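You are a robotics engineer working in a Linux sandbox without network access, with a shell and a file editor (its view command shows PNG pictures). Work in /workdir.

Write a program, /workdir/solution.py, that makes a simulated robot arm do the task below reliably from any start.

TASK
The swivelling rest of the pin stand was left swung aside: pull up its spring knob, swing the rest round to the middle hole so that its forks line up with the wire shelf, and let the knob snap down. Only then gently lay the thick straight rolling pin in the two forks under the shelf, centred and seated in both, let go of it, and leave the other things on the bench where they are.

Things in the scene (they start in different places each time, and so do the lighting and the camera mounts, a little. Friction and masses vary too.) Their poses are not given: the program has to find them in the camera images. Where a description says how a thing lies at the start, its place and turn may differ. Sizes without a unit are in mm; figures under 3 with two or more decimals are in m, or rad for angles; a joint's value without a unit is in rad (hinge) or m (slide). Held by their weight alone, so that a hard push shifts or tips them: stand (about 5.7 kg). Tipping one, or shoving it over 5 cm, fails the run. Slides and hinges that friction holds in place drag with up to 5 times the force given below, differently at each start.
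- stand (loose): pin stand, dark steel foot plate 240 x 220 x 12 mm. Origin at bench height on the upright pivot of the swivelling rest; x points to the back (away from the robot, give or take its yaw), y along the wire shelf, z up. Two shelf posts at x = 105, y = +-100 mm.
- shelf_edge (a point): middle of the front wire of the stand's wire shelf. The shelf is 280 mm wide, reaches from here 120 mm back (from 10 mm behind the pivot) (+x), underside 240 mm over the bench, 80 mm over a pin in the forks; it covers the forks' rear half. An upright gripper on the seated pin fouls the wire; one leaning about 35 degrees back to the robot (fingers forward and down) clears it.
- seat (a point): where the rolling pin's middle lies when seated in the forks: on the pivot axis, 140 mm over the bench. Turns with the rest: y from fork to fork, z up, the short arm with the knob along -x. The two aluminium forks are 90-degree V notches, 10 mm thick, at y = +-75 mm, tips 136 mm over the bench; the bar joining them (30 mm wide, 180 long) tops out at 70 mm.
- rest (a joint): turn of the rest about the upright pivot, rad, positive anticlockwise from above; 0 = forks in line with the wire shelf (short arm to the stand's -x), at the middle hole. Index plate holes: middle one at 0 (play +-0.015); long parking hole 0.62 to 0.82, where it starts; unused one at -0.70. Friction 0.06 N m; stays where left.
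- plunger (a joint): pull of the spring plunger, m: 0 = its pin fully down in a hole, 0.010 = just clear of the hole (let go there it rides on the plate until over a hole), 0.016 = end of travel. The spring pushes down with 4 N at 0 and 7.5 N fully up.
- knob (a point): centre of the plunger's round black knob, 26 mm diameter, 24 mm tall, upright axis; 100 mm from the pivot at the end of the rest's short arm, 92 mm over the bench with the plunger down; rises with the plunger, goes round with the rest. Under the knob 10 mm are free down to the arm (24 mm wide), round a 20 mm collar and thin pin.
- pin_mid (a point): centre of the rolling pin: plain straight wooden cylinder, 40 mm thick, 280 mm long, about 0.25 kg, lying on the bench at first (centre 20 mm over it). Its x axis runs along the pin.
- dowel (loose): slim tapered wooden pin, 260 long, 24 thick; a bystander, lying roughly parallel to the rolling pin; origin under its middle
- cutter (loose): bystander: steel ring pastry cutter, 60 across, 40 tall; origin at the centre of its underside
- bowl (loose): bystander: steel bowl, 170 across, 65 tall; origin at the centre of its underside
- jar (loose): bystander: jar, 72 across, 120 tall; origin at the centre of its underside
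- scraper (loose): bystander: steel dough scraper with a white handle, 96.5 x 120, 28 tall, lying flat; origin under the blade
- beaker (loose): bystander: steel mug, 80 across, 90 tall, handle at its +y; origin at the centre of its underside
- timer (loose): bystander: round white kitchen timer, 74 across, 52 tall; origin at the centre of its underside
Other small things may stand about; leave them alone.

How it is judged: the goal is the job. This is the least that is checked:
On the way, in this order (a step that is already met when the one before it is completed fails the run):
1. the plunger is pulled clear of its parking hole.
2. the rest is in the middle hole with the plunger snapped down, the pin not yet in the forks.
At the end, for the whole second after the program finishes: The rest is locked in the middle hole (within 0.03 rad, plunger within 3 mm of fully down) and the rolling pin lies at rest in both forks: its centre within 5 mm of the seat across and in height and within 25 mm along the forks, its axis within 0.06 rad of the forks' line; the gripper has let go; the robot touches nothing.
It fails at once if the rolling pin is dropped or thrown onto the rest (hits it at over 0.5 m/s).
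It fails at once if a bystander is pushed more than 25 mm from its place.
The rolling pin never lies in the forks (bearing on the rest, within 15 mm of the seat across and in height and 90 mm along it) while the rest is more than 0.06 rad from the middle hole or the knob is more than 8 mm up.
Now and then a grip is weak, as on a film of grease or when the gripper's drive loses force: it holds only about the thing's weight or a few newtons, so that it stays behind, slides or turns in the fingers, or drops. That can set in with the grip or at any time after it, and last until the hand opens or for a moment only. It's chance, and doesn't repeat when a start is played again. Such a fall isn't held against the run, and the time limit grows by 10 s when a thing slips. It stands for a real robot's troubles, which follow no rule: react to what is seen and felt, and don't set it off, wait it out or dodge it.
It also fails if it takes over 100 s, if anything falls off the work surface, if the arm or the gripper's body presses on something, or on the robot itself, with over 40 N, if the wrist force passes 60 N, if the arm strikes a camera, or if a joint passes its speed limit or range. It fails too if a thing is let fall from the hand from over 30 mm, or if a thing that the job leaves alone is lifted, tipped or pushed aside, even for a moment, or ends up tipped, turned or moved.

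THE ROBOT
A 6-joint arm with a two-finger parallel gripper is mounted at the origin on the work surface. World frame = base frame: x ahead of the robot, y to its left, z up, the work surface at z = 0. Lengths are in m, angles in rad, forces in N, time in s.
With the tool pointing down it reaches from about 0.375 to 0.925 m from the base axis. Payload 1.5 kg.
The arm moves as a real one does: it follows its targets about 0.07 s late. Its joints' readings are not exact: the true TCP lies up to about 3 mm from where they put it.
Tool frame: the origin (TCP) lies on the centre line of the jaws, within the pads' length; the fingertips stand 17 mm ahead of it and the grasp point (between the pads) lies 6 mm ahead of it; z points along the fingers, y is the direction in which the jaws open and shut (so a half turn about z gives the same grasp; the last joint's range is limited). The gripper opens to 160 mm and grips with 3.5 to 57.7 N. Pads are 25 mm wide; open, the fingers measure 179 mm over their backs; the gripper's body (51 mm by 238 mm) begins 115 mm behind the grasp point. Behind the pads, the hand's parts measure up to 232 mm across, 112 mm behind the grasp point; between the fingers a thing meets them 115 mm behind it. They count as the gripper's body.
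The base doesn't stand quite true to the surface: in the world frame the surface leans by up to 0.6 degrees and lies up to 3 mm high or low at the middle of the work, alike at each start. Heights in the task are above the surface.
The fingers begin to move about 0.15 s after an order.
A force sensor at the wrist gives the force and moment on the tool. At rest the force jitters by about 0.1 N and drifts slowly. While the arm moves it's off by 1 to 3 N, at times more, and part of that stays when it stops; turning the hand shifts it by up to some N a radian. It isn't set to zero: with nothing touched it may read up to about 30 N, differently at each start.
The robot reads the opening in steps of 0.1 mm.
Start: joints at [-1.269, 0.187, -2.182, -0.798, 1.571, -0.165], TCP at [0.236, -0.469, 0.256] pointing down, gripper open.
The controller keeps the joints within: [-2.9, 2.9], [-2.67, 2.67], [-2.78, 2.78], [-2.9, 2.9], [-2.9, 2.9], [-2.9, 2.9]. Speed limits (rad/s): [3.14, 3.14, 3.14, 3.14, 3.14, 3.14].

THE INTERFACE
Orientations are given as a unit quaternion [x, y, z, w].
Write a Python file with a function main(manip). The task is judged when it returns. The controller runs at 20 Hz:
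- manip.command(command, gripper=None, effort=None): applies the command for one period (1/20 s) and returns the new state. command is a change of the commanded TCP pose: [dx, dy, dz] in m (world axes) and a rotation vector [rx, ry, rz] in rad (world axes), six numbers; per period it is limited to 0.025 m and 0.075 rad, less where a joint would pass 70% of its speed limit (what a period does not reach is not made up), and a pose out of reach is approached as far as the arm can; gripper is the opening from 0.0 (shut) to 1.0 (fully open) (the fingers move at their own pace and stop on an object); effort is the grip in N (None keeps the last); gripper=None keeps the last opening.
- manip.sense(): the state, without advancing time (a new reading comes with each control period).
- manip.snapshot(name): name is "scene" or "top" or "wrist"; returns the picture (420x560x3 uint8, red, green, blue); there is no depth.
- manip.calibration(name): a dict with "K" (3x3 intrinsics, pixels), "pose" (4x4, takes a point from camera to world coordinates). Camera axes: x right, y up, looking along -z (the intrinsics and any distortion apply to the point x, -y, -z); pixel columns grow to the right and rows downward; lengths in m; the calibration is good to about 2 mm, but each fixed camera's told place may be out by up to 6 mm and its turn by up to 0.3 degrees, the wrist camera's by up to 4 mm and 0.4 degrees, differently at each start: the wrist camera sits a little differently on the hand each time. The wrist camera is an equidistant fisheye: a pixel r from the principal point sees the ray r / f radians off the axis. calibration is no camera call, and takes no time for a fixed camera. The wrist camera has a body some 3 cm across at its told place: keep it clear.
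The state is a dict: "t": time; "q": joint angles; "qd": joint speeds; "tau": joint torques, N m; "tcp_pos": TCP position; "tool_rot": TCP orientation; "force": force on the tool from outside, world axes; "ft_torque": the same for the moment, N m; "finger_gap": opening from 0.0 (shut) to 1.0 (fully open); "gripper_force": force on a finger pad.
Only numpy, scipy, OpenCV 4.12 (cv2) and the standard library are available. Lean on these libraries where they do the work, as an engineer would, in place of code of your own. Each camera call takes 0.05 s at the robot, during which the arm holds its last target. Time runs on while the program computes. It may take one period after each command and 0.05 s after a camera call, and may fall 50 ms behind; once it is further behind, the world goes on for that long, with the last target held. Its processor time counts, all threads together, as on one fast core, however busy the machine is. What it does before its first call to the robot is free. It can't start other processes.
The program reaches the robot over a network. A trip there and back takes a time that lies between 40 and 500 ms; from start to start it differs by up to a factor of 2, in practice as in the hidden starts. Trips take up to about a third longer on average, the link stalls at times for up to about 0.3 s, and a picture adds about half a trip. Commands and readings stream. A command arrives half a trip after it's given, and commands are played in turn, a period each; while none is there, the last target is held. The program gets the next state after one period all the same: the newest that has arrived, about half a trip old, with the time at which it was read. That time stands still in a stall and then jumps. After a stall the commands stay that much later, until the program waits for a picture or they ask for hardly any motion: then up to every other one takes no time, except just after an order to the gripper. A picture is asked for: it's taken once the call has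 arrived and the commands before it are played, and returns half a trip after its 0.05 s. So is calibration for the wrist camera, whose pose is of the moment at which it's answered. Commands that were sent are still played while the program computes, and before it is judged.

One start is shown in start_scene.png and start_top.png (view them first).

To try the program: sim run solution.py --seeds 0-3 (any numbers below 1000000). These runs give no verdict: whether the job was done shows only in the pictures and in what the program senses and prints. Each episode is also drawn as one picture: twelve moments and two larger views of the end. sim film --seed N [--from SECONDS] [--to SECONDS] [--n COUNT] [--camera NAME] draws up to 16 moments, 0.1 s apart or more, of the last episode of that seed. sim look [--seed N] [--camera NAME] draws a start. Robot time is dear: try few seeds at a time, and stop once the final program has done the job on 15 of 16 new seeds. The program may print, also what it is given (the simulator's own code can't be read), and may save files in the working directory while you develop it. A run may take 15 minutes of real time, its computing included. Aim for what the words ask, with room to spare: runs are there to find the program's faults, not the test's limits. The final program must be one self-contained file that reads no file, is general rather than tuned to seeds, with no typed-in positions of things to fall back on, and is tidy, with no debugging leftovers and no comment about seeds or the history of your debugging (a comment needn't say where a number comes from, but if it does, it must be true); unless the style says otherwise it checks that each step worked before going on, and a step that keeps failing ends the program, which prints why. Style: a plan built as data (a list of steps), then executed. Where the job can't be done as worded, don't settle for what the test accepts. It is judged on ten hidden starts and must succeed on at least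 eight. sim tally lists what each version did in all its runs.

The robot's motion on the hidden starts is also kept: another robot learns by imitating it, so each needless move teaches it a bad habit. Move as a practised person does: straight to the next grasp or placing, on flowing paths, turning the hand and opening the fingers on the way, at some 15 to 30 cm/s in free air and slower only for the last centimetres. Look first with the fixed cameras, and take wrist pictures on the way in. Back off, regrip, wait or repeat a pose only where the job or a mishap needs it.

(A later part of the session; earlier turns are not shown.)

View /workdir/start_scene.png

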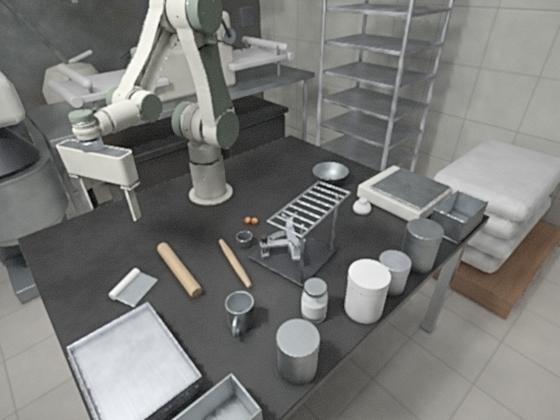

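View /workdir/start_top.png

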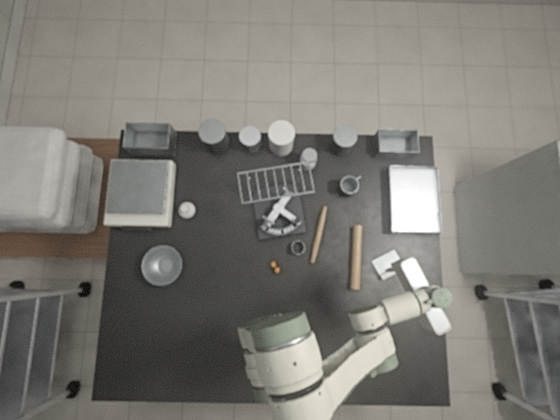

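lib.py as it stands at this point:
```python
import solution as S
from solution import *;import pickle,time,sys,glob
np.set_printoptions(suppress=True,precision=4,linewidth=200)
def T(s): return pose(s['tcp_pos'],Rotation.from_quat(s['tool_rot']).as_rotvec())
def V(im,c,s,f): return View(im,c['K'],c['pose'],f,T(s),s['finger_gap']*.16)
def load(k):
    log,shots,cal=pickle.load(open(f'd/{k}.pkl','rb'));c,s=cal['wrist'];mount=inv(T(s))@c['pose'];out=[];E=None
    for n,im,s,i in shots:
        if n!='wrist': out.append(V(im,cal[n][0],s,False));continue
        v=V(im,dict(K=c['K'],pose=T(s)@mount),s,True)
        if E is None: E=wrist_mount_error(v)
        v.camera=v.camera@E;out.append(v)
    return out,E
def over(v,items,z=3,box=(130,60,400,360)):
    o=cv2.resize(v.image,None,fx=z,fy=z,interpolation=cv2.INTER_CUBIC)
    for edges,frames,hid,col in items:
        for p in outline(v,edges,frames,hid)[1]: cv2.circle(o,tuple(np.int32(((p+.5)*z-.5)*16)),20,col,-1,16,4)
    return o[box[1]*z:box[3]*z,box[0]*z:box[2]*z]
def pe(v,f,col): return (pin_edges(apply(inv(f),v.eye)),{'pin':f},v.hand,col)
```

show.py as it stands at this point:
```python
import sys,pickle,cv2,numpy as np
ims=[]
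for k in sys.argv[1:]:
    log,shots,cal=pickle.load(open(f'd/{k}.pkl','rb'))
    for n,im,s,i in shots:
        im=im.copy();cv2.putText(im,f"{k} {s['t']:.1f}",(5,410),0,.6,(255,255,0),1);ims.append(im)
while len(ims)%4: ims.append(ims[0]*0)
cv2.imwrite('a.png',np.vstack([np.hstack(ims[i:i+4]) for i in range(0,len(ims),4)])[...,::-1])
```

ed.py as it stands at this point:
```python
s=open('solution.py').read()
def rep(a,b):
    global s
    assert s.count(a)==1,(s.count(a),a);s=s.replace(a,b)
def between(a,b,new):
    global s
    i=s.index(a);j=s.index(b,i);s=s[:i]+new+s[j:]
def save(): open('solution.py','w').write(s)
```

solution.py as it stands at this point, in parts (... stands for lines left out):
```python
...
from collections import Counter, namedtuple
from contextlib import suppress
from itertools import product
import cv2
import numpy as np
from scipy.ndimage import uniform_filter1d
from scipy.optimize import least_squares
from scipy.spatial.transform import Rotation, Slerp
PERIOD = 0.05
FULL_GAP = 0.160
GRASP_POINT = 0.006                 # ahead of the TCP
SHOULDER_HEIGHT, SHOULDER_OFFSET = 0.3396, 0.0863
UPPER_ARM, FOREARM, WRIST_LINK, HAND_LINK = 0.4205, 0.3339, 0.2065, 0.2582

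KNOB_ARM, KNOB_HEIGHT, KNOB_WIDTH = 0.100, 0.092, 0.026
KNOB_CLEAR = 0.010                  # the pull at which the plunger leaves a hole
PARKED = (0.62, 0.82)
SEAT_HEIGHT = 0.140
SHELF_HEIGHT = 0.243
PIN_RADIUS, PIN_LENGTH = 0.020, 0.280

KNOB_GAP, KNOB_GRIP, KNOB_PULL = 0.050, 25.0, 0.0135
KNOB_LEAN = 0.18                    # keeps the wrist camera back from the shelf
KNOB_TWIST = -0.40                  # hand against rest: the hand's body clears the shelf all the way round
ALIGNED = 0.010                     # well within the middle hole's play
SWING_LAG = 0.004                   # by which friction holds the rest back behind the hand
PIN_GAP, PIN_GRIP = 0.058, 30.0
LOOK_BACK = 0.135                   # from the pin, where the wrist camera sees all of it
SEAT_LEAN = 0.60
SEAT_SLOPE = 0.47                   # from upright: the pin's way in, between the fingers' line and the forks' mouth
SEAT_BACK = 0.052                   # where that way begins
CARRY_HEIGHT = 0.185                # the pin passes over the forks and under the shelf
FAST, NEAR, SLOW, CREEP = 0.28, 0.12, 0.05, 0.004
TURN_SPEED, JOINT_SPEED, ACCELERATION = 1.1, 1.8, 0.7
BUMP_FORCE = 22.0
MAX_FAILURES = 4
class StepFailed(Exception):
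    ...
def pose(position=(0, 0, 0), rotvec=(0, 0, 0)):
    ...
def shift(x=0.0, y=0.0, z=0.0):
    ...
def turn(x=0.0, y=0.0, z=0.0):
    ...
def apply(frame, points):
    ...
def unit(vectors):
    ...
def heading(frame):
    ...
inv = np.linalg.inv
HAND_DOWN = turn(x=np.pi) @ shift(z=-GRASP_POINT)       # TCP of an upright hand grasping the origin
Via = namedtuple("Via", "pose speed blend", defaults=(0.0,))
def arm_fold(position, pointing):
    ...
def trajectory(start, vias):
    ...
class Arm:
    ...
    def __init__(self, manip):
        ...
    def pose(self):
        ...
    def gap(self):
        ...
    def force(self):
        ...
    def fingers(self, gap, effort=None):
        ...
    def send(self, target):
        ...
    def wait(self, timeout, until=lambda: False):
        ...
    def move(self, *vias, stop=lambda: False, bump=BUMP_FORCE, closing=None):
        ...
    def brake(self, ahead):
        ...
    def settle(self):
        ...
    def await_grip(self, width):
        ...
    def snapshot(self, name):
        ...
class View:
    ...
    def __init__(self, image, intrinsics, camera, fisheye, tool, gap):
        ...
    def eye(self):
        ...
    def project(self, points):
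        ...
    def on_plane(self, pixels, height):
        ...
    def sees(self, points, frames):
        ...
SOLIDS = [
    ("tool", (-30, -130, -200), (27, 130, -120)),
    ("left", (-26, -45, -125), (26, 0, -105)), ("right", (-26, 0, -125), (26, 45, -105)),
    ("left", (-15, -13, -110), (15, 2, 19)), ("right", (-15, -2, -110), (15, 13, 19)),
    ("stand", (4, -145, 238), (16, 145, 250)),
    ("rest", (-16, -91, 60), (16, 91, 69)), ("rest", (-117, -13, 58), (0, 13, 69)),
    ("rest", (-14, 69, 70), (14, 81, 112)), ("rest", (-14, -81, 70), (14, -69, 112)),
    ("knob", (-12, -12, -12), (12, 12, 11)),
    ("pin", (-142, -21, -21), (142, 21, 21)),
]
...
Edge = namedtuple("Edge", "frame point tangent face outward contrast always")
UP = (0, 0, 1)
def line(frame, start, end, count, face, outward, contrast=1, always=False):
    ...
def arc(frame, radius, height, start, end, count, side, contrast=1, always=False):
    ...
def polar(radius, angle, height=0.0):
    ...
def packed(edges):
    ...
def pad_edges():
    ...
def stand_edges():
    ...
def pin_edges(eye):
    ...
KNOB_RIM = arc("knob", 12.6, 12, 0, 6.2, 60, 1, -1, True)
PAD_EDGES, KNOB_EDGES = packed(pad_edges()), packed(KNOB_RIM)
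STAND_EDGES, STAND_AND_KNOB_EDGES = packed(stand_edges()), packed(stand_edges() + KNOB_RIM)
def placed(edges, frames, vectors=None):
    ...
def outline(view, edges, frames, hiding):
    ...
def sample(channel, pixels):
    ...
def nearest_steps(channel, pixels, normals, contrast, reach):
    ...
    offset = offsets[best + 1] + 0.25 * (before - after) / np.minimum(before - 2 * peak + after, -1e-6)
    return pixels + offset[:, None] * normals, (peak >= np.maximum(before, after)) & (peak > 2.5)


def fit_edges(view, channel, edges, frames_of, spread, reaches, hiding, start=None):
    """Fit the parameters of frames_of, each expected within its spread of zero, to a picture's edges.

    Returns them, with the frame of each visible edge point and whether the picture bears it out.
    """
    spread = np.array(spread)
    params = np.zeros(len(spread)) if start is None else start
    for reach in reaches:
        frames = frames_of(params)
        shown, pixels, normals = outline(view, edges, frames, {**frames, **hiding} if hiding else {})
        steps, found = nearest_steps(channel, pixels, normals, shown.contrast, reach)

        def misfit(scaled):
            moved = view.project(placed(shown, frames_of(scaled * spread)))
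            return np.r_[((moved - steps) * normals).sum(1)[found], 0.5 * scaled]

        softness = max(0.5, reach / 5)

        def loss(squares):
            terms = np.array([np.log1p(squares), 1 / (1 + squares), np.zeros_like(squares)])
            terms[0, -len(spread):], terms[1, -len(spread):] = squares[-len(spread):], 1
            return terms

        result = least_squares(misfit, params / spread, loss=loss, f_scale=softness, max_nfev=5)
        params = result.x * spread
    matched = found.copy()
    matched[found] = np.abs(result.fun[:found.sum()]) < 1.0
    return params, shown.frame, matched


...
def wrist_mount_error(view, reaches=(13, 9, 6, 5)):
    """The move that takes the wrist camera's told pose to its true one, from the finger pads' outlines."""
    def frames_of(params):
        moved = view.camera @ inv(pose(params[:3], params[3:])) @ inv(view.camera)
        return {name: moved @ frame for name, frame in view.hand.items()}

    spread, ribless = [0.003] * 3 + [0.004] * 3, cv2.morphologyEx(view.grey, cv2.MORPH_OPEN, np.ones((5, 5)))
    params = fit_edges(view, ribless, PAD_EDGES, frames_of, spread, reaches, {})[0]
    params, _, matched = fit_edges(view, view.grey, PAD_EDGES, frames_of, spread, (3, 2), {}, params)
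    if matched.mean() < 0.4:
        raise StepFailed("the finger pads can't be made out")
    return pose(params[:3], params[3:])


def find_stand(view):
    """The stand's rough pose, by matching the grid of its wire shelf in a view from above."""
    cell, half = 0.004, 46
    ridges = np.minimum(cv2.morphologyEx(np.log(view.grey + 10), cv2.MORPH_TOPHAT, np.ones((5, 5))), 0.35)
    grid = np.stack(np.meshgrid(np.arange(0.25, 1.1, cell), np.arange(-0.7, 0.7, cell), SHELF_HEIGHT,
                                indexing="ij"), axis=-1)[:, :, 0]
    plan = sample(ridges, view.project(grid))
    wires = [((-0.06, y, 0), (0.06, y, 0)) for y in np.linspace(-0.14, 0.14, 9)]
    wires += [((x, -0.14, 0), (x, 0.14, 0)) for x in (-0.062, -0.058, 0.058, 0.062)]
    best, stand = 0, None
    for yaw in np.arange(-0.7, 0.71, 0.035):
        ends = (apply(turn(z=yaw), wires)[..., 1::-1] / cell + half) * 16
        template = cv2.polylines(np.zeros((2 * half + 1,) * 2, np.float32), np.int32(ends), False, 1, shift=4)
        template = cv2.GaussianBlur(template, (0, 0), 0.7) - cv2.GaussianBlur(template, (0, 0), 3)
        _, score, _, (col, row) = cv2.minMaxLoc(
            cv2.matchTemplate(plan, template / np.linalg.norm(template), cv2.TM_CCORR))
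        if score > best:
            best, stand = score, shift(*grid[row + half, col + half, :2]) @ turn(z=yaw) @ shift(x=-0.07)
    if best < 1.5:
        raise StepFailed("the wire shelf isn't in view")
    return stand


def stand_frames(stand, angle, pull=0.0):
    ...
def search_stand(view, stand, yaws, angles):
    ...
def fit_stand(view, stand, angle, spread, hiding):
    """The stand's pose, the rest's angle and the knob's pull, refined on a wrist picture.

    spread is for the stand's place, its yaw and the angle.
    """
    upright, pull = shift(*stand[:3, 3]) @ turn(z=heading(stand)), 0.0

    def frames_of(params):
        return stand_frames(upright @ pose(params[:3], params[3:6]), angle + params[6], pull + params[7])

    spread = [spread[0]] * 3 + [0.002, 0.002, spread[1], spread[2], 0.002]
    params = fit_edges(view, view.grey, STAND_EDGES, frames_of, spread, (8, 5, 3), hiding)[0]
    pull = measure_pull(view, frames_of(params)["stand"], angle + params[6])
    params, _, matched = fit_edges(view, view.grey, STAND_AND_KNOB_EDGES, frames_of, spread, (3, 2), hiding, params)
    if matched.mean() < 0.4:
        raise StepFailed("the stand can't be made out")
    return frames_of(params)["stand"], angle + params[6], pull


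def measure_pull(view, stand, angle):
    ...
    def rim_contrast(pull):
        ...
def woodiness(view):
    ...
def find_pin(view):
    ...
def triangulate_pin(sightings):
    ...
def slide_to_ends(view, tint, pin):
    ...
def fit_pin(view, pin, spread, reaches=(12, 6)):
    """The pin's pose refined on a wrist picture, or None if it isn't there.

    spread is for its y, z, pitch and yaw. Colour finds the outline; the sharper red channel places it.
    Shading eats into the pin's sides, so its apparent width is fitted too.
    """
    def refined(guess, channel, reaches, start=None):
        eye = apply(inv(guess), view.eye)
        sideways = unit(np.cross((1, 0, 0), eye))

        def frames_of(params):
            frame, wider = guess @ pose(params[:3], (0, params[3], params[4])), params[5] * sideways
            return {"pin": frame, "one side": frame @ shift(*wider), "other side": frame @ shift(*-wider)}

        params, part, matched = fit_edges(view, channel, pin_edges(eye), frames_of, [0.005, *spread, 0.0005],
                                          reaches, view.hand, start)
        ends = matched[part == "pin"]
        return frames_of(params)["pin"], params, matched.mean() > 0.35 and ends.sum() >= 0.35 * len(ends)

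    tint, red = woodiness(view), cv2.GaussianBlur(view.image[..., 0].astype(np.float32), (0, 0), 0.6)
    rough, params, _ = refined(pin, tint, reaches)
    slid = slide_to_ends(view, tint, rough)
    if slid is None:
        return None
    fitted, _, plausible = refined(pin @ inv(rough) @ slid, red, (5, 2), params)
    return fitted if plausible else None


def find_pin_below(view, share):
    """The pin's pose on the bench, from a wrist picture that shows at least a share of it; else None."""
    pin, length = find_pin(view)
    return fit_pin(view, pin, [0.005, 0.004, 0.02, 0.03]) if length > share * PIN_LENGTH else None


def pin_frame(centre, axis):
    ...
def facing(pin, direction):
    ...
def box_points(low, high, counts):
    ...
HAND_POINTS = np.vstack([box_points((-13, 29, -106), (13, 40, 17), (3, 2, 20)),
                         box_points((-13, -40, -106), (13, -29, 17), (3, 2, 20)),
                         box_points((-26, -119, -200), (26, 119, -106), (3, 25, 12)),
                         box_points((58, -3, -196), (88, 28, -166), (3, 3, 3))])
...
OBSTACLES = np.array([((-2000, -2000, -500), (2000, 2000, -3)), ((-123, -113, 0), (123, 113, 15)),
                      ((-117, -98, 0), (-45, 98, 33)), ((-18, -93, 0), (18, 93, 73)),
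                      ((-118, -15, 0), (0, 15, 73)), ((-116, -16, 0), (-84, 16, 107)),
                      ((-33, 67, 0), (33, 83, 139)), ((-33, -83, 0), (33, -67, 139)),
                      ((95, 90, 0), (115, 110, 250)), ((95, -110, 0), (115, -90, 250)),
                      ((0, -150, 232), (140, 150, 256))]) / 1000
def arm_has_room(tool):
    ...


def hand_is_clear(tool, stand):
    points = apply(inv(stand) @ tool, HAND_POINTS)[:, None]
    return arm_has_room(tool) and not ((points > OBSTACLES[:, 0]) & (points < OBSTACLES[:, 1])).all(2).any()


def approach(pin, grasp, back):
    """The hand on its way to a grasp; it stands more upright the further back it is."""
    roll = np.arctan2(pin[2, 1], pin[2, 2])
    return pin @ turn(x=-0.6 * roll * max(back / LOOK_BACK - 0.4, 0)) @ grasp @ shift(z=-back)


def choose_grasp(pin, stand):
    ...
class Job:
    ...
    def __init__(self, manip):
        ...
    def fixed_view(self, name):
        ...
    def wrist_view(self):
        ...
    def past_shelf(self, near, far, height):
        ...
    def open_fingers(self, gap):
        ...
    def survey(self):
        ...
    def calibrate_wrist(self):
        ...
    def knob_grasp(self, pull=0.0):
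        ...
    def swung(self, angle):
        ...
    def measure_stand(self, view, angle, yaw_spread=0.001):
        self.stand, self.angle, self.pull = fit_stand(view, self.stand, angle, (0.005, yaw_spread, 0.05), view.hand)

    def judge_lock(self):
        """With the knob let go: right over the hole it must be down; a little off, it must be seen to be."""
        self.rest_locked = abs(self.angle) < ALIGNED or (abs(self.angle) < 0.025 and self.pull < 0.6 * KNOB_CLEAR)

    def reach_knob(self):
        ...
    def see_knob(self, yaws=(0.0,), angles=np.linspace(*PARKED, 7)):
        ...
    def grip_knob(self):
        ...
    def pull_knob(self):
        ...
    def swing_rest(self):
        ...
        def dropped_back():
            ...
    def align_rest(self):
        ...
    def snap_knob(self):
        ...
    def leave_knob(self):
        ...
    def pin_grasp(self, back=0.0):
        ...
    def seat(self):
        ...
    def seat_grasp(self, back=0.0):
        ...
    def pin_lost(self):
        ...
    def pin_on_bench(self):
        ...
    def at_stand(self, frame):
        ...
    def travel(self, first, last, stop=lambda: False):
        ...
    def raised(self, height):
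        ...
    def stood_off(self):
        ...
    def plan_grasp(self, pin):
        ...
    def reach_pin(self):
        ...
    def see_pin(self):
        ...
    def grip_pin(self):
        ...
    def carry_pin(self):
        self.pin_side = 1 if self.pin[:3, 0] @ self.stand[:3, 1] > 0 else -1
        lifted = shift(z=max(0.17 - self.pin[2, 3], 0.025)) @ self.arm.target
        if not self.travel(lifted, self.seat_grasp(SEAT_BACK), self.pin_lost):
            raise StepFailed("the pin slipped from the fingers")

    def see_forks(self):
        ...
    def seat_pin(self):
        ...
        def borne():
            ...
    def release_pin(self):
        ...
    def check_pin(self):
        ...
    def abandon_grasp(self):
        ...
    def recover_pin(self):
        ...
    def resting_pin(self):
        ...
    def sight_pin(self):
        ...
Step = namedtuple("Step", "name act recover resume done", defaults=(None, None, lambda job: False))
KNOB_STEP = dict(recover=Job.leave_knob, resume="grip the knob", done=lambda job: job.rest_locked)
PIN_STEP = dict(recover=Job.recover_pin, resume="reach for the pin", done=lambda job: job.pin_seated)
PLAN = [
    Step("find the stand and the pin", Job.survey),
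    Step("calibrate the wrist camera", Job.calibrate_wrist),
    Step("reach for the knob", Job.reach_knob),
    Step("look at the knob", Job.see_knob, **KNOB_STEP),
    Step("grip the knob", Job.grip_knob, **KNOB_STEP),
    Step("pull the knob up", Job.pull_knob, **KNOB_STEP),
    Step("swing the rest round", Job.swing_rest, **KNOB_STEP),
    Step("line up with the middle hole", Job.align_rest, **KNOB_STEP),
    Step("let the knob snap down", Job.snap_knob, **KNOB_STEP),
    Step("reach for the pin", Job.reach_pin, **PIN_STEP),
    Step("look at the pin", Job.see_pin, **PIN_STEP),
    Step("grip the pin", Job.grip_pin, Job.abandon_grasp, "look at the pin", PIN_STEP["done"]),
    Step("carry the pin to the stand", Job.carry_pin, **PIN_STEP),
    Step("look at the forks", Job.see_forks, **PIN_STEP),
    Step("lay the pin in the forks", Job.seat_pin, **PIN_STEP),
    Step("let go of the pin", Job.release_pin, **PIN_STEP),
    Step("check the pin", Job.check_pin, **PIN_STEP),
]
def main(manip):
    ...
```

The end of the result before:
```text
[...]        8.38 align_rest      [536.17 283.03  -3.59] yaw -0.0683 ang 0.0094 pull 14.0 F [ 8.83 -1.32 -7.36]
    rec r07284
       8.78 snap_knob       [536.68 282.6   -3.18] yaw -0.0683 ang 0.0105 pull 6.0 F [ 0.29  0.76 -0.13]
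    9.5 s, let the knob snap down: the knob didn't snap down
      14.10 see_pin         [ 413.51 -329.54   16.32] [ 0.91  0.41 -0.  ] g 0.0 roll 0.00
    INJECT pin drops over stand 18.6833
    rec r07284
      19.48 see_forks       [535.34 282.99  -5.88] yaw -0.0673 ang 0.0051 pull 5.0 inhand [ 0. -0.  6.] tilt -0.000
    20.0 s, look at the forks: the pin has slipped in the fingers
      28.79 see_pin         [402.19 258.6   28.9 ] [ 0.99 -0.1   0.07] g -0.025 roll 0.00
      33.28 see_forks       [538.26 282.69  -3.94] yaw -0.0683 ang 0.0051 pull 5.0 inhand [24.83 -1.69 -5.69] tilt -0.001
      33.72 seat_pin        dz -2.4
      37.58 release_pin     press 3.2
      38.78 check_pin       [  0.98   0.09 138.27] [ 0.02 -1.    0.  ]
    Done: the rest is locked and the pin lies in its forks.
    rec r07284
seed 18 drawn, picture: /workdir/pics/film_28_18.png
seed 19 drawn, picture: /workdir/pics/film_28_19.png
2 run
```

```bash
cd /workdir; cat > off7.py <<'E'
from lib import *
rows=[]
for k in sys.argv[1:]:
    vs,E=load(k);e=wrist_mount_error(vs[2],(4,));log,shots,cal=pickle.load(open(f'd/{k}.pkl','rb'))
    st=find_stand(vs[0]);st,a=search_stand(vs[2],st,[0],np.linspace(.62,.82,7));r=[];o=k
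    for i,v in enumerate(vs):
        if i<2 or not v.fisheye or np.abs(apply(inv(st),v.hand['tool'][:3,3])[:2]).max()>.12: continue
        v.camera=v.camera@e;hid=dict(v.hand)
        if abs(np.linalg.norm(v.hand['left'][:3,3]-v.hand['right'][:3,3])-.04)<.002: hid['pin']=v.hand['tool']@inv(HAND_DOWN)
        try: s2,a2,p=fit_stand(v,st,a if i<4 else 0,(.005,.03 if i==2 else .001,.05),hid)
        except StepFailed: s2,a2,p=st,0,-1
        if i<6: st=s2
        o+=f' | {shots[i][2]["t"]:.0f}s {a2*1e3:.0f} p{p*1e3:.0f}'
        c=v.project(apply(stand_frames(s2,a2,0)['knob'],(0,0,.012)));im=cv2.resize(cv2.getRectSubPix(v.image,(72,72),tuple(map(float,c))),None,fx=4,fy=4,interpolation=cv2.INTER_CUBIC)
        for q in v.project(apply(stand_frames(s2,a2,0)['knob'],[polar(.0127,t,.012) for t in np.arange(0,6.28,.3)])): cv2.circle(im,tuple(np.int32((q-c+36)*4)),1,(255,0,0),-1)
        r.append(im)
    print(o);r=r[1:7];rows.append(np.hstack(r+[r[0]*0]*(6-len(r))))
cv2.imwrite('a.png',np.vstack(rows)[...,::-1])
E
python3 off7.py r07284 r58007 r38436 r88030 r33866 r99178; cp a.png b.png; python3 show.py r99178
```

View /workdir/b.png

View /workdir/a.png

```text
r07284 | 5s 686 p2 | 7s 681 p15 | 9s 9 p14 | 10s 10 p6 | 11s 5 p5 | 20s 10 p-4 | 21s 15 p-4 | 22s 14 p-4 | 34s 8 p1 | 39s 15 p2
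r58007 | 4s 738 p-2 | 7s 738 p12 | 9s 10 p16 | 9s 4 p5 | 17s 8 p2 | 18s 5 p2
r38436 | 4s 685 p2 | 7s 684 p14 | 8s 4 p16 | 9s 7 p5 | 16s 12 p2 | 20s 6 p1
r88030 | 5s 735 p3 | 7s 739 p9 | 9s 3 p10 | 11s 99 p-2 | 12s 106 p7 | 15s 97 p6 | 15s -6 p8 | 16s -8 p1 | 25s -9 p9 | 26s -9 p8 | 27s -7 p9 | 34s -27 p1 | 38s -6 p-4
r33866 | 4s 662 p-2 | 7s 658 p12 | 8s 4 p14 | 9s 113 p9 | 10s 114 p7 | 13s 118 p13 | 14s -2 p13 | 14s -3 p0 | 31s -15 p2 | 36s -28 p3
r99178 | 5s 812 p-4 | 7s 805 p10 | 9s 3 p11 | 10s 5 p-1 | 18s 12 p0 | 19s 16 p2 | 19s 16 p2 | 21s 15 p2 | 28s 0 p-1000 | 41s 0 p-1000
```

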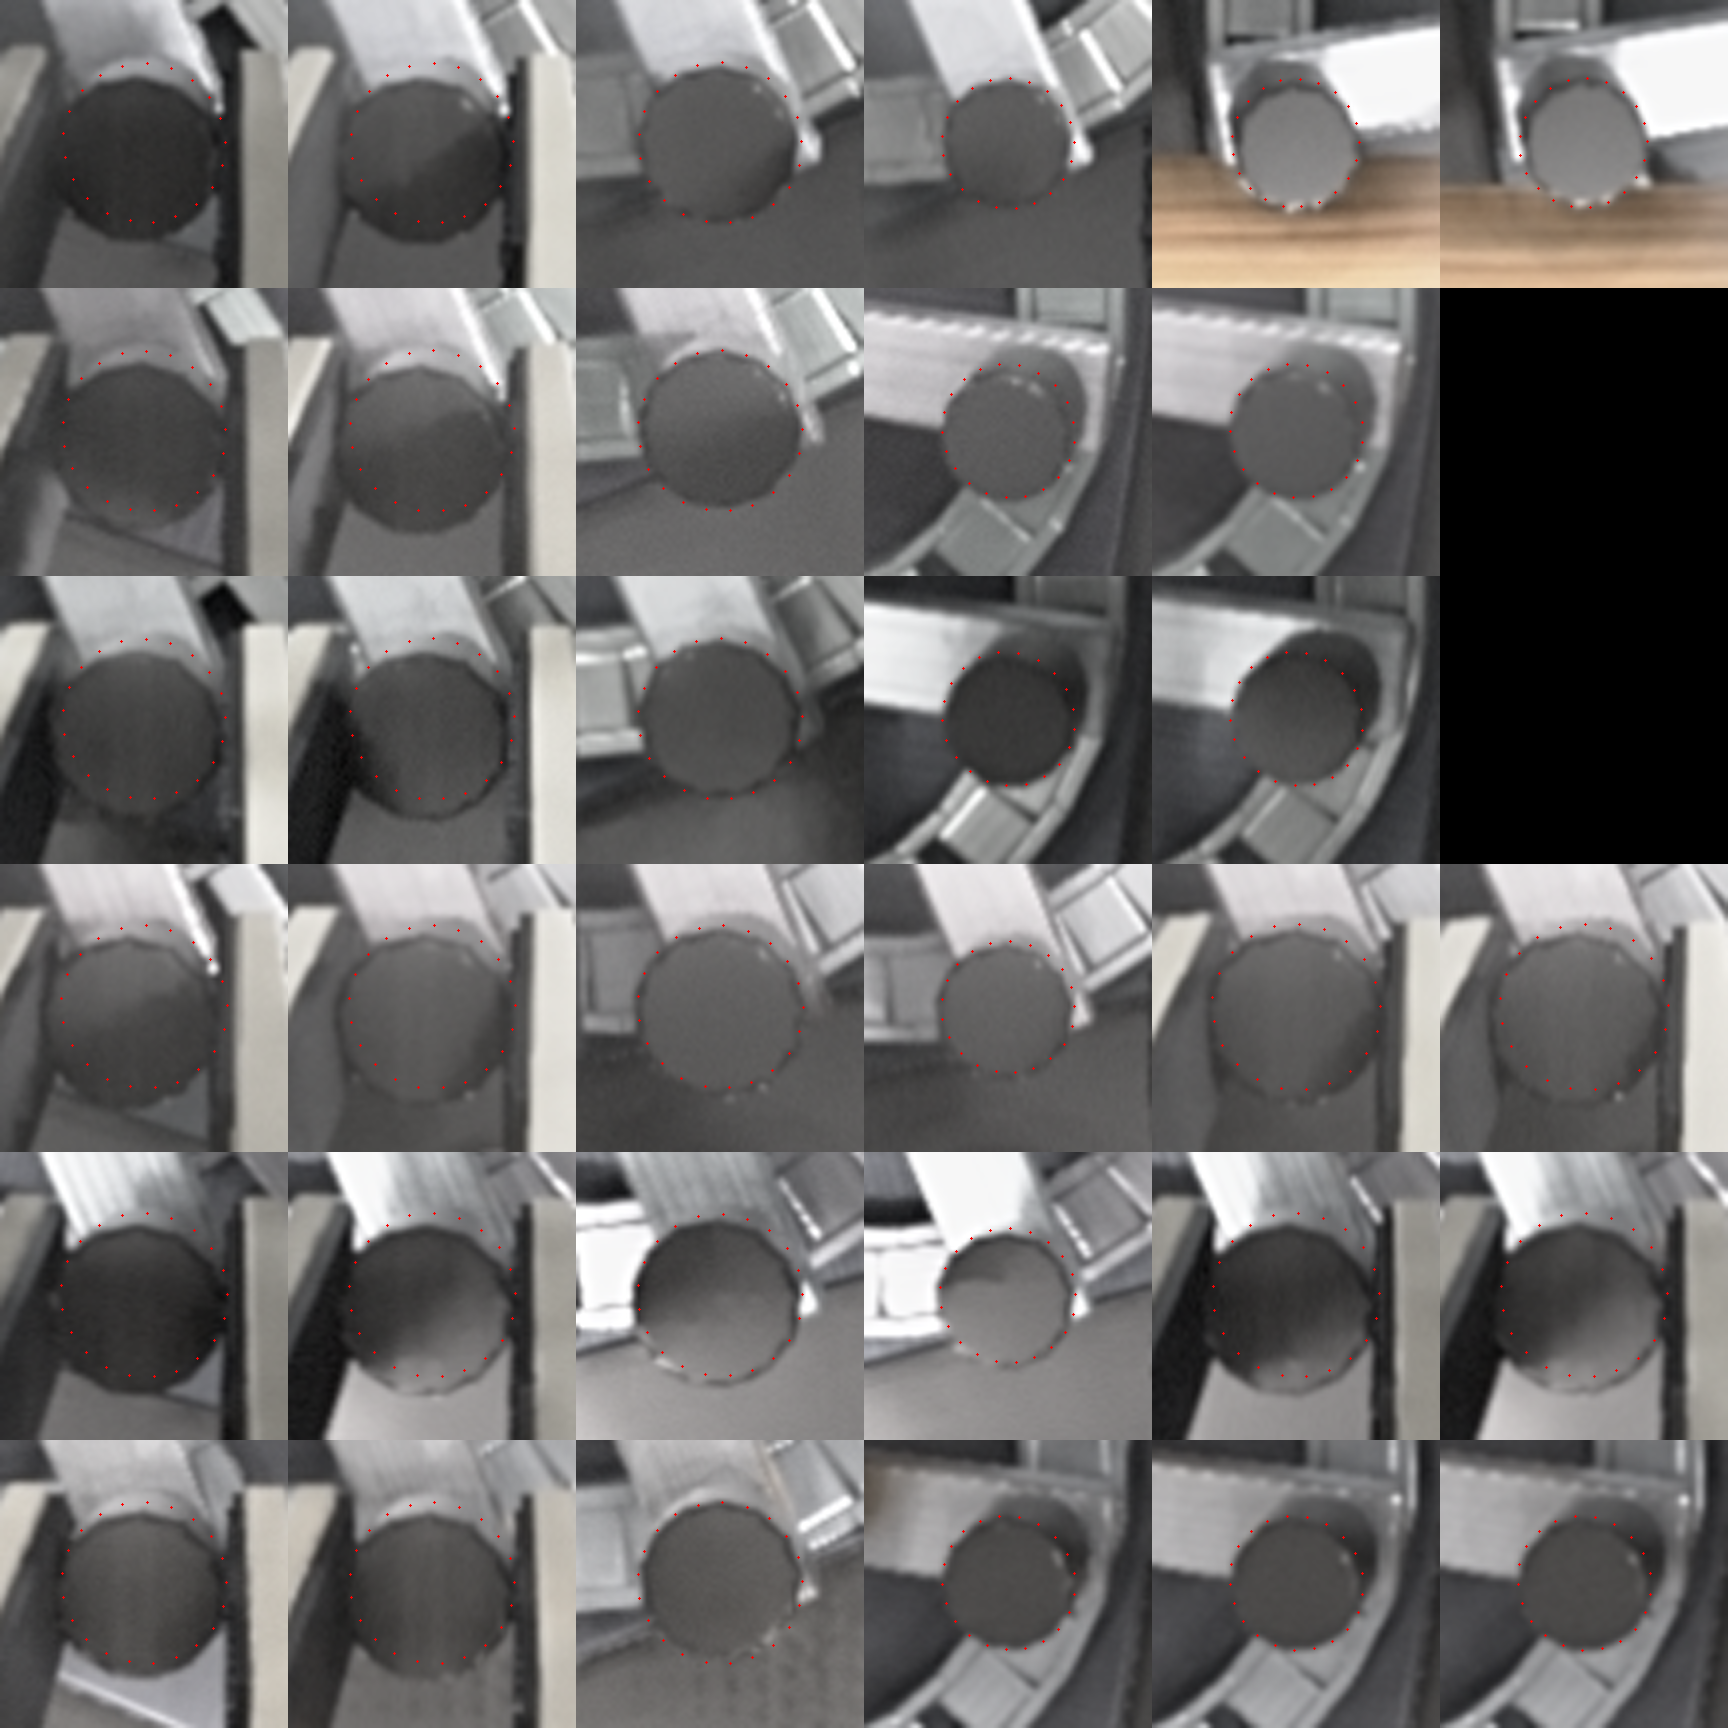

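```text
read_image /workdir/a.png failed: ret.returncode=1, ret.stderr=b'convert: the picture is 2240x4200 pixels; each side may be at most 4096\n'
```

```bash
cd /workdir; python3 - <<'E'
from lib import *
vs,E=load('r99178');log,shots,cal=pickle.load(open('d/r99178.pkl','rb'));print([(i,s[0],round(s[2]['t'],1)) for i,s in enumerate(shots)])
st=find_stand(vs[0]);st,a=search_stand(vs[2],st,[0],np.linspace(.62,.82,7));st,a,p=fit_stand(vs[2],st,a,(.005,.03,.05),vs[2].hand);o=[]
for i,s in enumerate(shots):
    if s[0]=='wrist' and (17<s[2]['t']<18 or 23<s[2]['t']<29 or 35<s[2]['t']<41 or 51<s[2]['t']<52):
        fr=stand_frames(st,0);v=vs[i]
        try:o.append(cv2.resize(over(v,[(STAND_AND_KNOB_EDGES,fr,{**fr,**v.hand},(255,0,0))],2,(0,0,560,420)),(660,495)))
        except StepFailed: o.append(cv2.resize(v.image,(660,495)))
cv2.imwrite('a.png',np.vstack([np.hstack(o[:3]),np.hstack(o[3:6])])[...,::-1])
E
```

View /workdir/a.png

```text
[(0, 'top', 0.3), (1, 'wrist', 1.2), (2, 'wrist', 4.5), (3, 'wrist', 7.0), (4, 'wrist', 9.1), (5, 'wrist', 10.0), (6, 'wrist', 12.7), (7, 'wrist', 17.6), (8, 'wrist', 18.9), (9, 'wrist', 19.4), (10, 'top', 19.8), (11, 'scene', 20.3), (12, 'wrist', 20.9), (13, 'top', 21.3), (14, 'scene', 21.8), (15, 'wrist', 24.0), (16, 'wrist', 28.3), (17, 'wrist', 34.2), (18, 'wrist', 34.8), (19, 'wrist', 35.3), (20, 'wrist', 36.4), (21, 'wrist', 40.5), (22, 'wrist', 44.6), (23, 'wrist', 45.1), (24, 'top', 45.5), (25, 'scene', 45.9), (26, 'wrist', 48.4), (27, 'wrist', 49.0), (28, 'wrist', 51.4), (29, 'wrist', 52.1), (30, 'wrist', 52.6), (31, 'wrist', 53.4), (32, 'wrist', 53.9), (33, 'wrist', 54.6), (34, 'wrist', 55.1), (35, 'wrist', 55.9), (36, 'wrist', 56.4)]
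```

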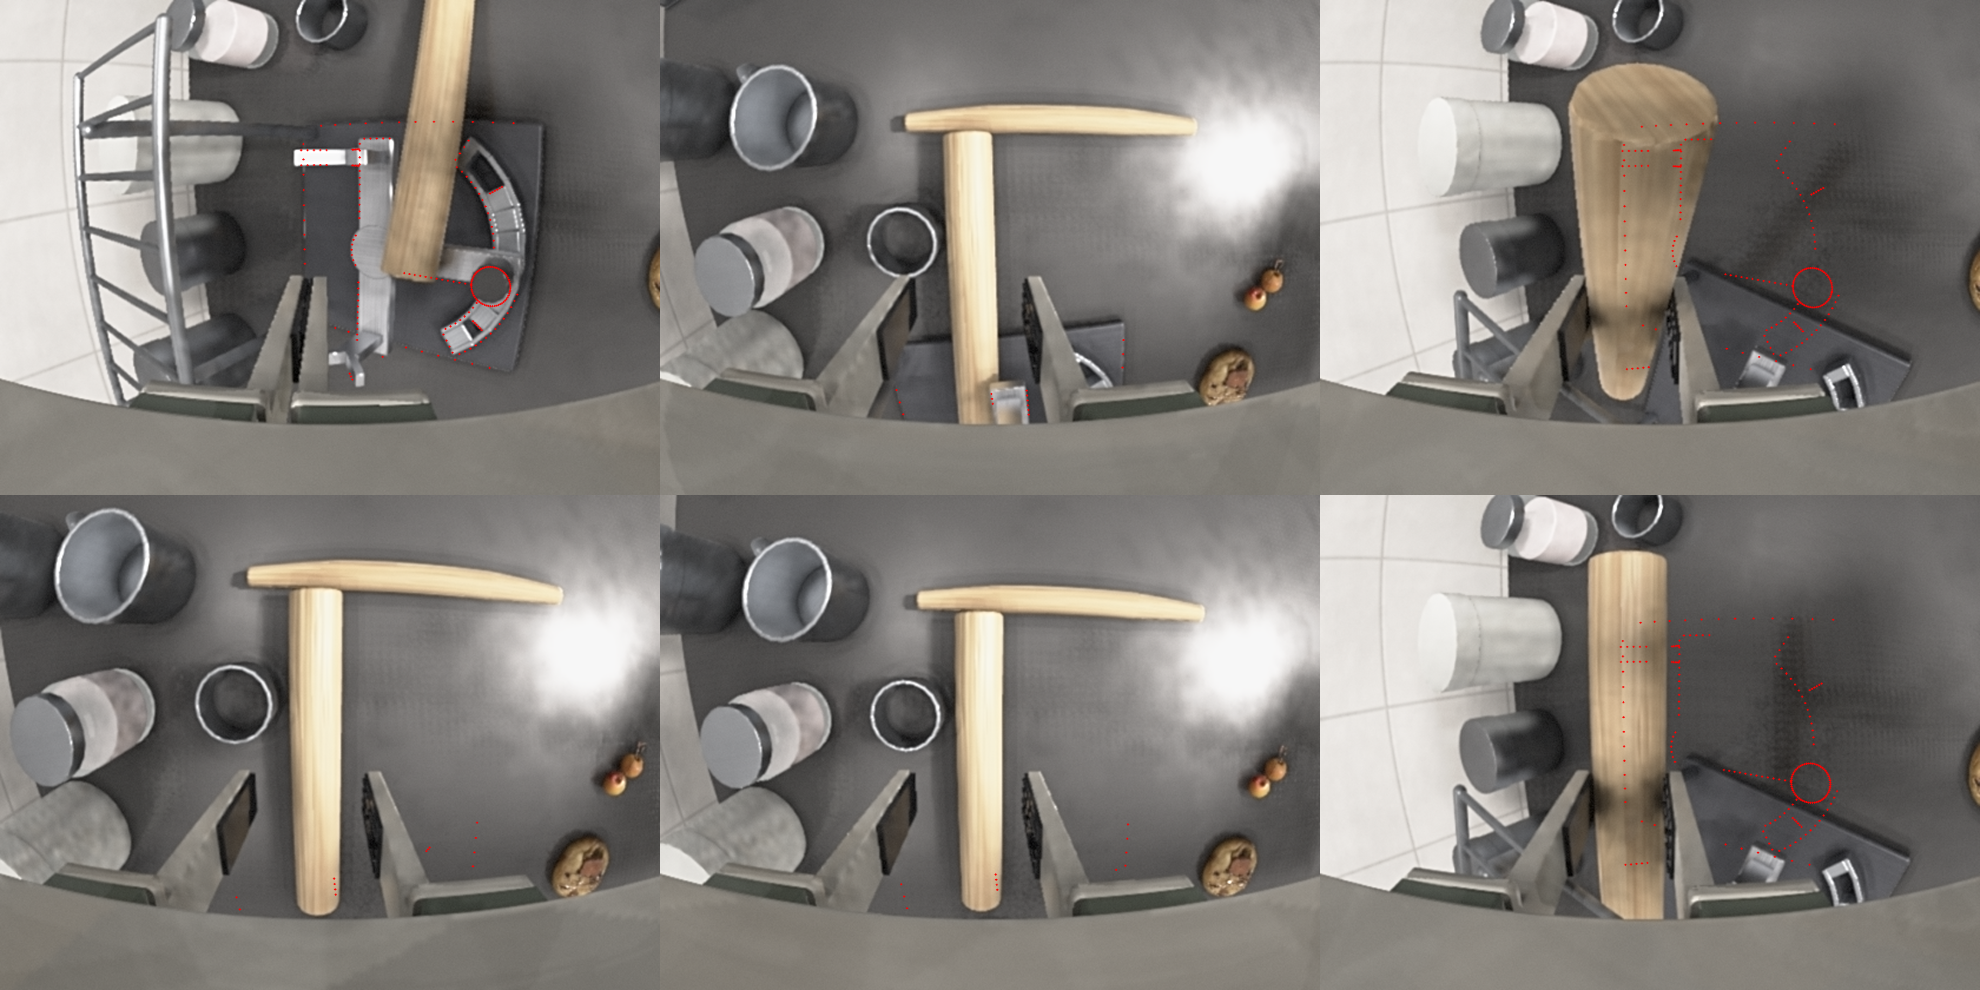

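```bash
cd /workdir; python3 - <<'E'
from ed import *
rep('''right over the hole it must be down; a little off, it must be seen to be."""
        self.rest_locked = abs(self.angle) < ALIGNED or''','''within the hole's play it must be down; a little off, it must look so."""
        self.rest_locked = abs(self.angle) < HOLE_PLAY or''')
rep("PARKED = (0.62, 0.82)\n","PARKED, HOLE_PLAY = (0.62, 0.82), 0.015\n")
rep("        self.stand, self.angle, self.pull = fit","        self.stand, self.angle, self.pull = fit")
between("    def refined(guess","def find_pin_below",'''    def refined(guess, channel, reaches, start=None):
        eye = apply(inv(guess), view.eye)
        sideways = unit(np.cross((1, 0, 0), eye))

        def frames_of(params):
            frame, wider = guess @ pose(params[:3], (0, params[3], params[4])), params[5] * sideways
            return {"pin": frame, "one side": frame @ shift(*wider), "other side": frame @ shift(*-wider)}

        params = fit_edges(view, channel, pin_edges(eye), frames_of, [0.005, *spread, 0.0005],
                           reaches, view.hand, start)[0]
        return frames_of(params), params

    tint, red = woodiness(view), cv2.GaussianBlur(view.image[..., 0].astype(np.float32), (0, 0), 0.6)
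    frames, params = refined(pin, tint, reaches)
    slid = slide_to_ends(view, tint, frames["pin"])
    if slid is None:
        return None
    frames, _ = refined(pin @ inv(frames["pin"]) @ slid, red, (5, 2), params)
    shown, pixels, normals = outline(view, pin_edges(apply(inv(frames["pin"]), view.eye)), frames, view.hand)
    inside, outside = sample(tint, np.array([pixels - 4 * normals, pixels + 4 * normals]))
    borne_out, at_ends = inside - outside > 10, shown.frame == "pin"
    plausible = borne_out.mean() > 0.7 and borne_out[at_ends].sum() >= 0.3 * at_ends.sum()
    return frames["pin"] if plausible else None


''')
rep("    Returns them, with the frame of each visible edge point and whether the picture bears it out.","    Returns them, with the share of the visible outline that the picture bears out.")
rep("    matched = found.copy()\n    matched[found] = np.abs(result.fun[:found.sum()]) < 1.0\n    return params, shown.frame, matched","    return params, np.sum(np.abs(result.fun[:found.sum()]) < 1.0) / len(pixels)")
import ed
ed.s=ed.s.replace("params, _, matched =","params, share =").replace("matched.mean() < 0.4","share < 0.4")
rep("def approach(pin",'''def way_out(pin, stand):
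    """How far to draw the pin along its axis, away from the stand, before it can be lifted without catching."""
    local = inv(stand) @ pin
    away = np.sign(local[:2, 0] @ local[:2, 3]) * unit(local[:3, 0] * (1, 1, 0))
    body = apply(local, np.outer(np.linspace(-0.5, 0.5, 30), (PIN_LENGTH, 0, 0)))[:, None]
    margin = (PIN_RADIUS, PIN_RADIUS, -0.01)
    for distance in np.arange(0, 0.2, 0.02):
        points = body + distance * away
        if not ((points > OBSTACLES[:, 0] - margin) & (points < OBSTACLES[:, 1] + margin)).all(2).any():
            return stand[:3, :3] @ away * distance
    raise StepFailed("the pin is caught in the stand")


def approach(pin''')
rep('''        lifted = shift(z=max(0.17 - self.pin[2, 3], 0.025)) @ self.arm.target
''','''        drawn = way_out(self.pin, self.stand)
        if drawn.any():
            self.arm.move(Via(shift(z=0.015) @ self.arm.target, SLOW, 0.01),
                          Via(shift(z=0.025) @ shift(*drawn) @ self.arm.target, SLOW), bump=10)
        lifted = shift(z=max(0.17 - self.arm.target[2, 3], 0.025)) @ self.arm.target
''')
save()
s=open('solution.py').read().replace("    plausible = borne","    LOG.append(('pin',round(borne_out.mean(),2),int(borne_out[at_ends].sum()),int(at_ends.sum())))\n    plausible = borne").replace("    if share < 0.4:","    LOG.append(round(float(share),2))\n    if share < 0.4:").replace("    if best < 1.5:","    LOG.append(round(best,1))\n    if best < 1.5:")+"\nLOG=[]\n"
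open('dbg.py','w').write(s)
E
cat > off8.py <<'E'
from lib import *;import dbg
for k in [f[2:-4] for f in sorted(glob.glob('d/r*.pkl')) if 'r89189' not in f]:
    vs,E=load(k);log,shots,cal=pickle.load(open(f'd/{k}.pkl','rb'));dbg.LOG.clear()
    dbg.wrist_mount_error(vs[1]);e=dbg.wrist_mount_error(vs[2],(4,));st=dbg.find_stand(vs[0]);L=find_pin(vs[0])[1]
    for v in vs[2:]:
        if v.fisheye: v.camera=v.camera@e
    st,a=search_stand(vs[2],st,[0],np.linspace(.62,.82,7));st,a,p=dbg.fit_stand(vs[2],st,a,(.005,.03,.05),vs[2].hand);o=[]
    for v,s in zip(vs[3:],shots[3:]):
        if not v.fisheye: continue
        gap=s[2]['finger_gap']*160;t=v.hand['tool'];loc=apply(inv(st),t[:3,3])
        try:
          if abs(gap-40)<2:
            n=t@inv(HAND_DOWN);f=dbg.fit_pin(v,n,[0.001, 0.005, 0.03, 0.002]);o.append(None if f is None else ((inv(n)@f)[[0,2,2],[3,3,0]]*1e3).round(0));dbg.fit_stand(v,st,0,(.0005,.001,.001),{**v.hand,'pin':n})
          elif gap>55 and abs(loc[1])>.2 and t[2,3]<.17: dbg.find_pin_below(v,.4)
          elif gap>55 and v is vs[-1]:
            seat=st@shift(z=.14)@turn(y=-.6)@turn(z=np.sign(t[:3,0]@st[:3,1])*np.pi/2);dbg.fit_pin(v,seat,[.005,.003,.02,.03])
        except dbg.StepFailed: pass
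    i=[n for n,l in enumerate(log) if l[2]==30.0];F=np.array([log[n][3]['force'] for n in i[8:68]])
    print(k,round(L,2),str(dbg.LOG).replace('np.float64','').replace("'pin', ",''),o,'carryF',np.linalg.norm(F-F[0],axis=1).max().round(1))
E
python3 off8.py
```

```text
r05199 0.29 [0.9, 0.94, 6.1, 0.78, ((1.0), 24, 24), ((1.0), 12, 12), 0.72, ((1.0), 12, 12)] [array([-2., -0.,  8.])] carryF 3.9
r07284 0.29 [0.75, 0.92, 5.1, 0.71, ((1.0), 24, 24), ((0.9), 0, 4), 0.74, ((1.0), 0, 0)] [None] carryF 4.4
r29875 0.29 [0.86, 0.92, 4.6, 0.76, ((1.0), 15, 15), ((1.0), 12, 12), 0.75, ((1.0), 12, 12)] [array([-2.,  0., -6.])] carryF 6.1
r32096 0.29 [0.81, 0.89, 6.1, 0.73, ((1.0), 24, 24), ((1.0), 24, 24), ((0.98), 12, 12), 0.68, ((1.0), 12, 12)] [array([ -1.,  -1., -29.])] carryF 3.4
r33866 0.29 [0.83, 0.95, 5.2, 0.75, ((1.0), 24, 24), ((0.92), 19, 24), ((1.0), 4, 4), 0.72, ((1.0), 12, 12)] [array([  2.,   1., -36.])] carryF 5.3
r37806 0.29 [0.8, 0.91, 6.8, 0.75, ((1.0), 24, 24), ((1.0), 12, 12), 0.77, ((1.0), 12, 12)] [array([ -2.,  -1., -16.])] carryF 3.1
r38436 0.29 [0.9, 0.92, 3.0, 0.71, ((1.0), 24, 24), ((0.97), 12, 12), 0.66, ((1.0), 12, 12)] [array([-1., -2.,  2.])] carryF 7.9
r45557 0.24 [0.93, 0.94, 6.1, 0.78, ((1.0), 22, 22), ((1.0), 12, 12), 0.75, ((1.0), 12, 12)] [array([ 1., -1., -8.])] carryF 9.3
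r54189 0.29 [0.89, 0.98, 5.4, 0.77, ((1.0), 24, 24), ((1.0), 12, 12), 0.72, ((1.0), 12, 12)] [array([-2.,  0.,  0.])] carryF 3.2
r57814 0.29 [0.82, 0.85, 5.9, 0.76, ((1.0), 24, 24), ((0.98), 12, 12), 0.7, ((1.0), 12, 12)] [array([-1., -1., -3.])] carryF 5.5
r58007 0.29 [0.85, 0.69, 5.7, 0.77, ((1.0), 24, 24), ((1.0), 12, 12)] [] carryF 4.3
r58912 0.29 [0.69, 0.82, 4.2, 0.66, ((1.0), 24, 24), ((0.96), 12, 12), 0.74, ((1.0), 12, 12)] [array([-1., -5.,  2.])] carryF 4.7
r67472 0.29 [0.8, 0.78, 6.1, 0.69, ((1.0), 24, 24), ((1.0), 12, 12), 0.63, ((1.0), 24, 24), ((1.0), 12, 12), 0.57, ((1.0), 12, 12)] [array([ -2.,  -3., -12.]), array([ -1.,  -3., -22.])] carryF 7.3
r72723 0.29 [0.81, 0.95, 6.1, 0.78, ((1.0), 24, 24), ((1.0), 12, 12), 0.73, ((1.0), 12, 12)] [array([ -1.,   2., -36.])] carryF 3.2
r82044 0.29 [0.67, 0.71, 6.1, 0.68, ((1.0), 24, 24), ((0.97), 12, 12), 0.63, ((1.0), 12, 12)] [array([  2.,  -2., -30.])] carryF 5.0
r88030 0.28 [0.7, 0.83, 5.2, 0.69, ((1.0), 24, 24), ((0.97), 12, 12), 0.62, ((1.0), 12, 12)] [array([-1.,  0., 14.])] carryF 5.4
r91404 0.29 [0.87, 0.82, 5.9, 0.71, ((1.0), 24, 24), ((1.0), 12, 12), 0.69, ((1.0), 12, 12)] [array([-3., -1., -3.])] carryF 12.8
r96913 0.29 [0.82, 0.94, 6.1, 0.73, ((1.0), 24, 24), ((1.0), 12, 12), 0.73, ((1.0), 12, 12)] [array([-1., -2., 14.])] carryF 7.0
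r99178 0.29 [0.79, 0.98, 6.2, 0.77, ((1.0), 24, 24), ((0.94), 15, 15), ((0.58), 10, 12), 0.09] [None] carryF 5.0
```

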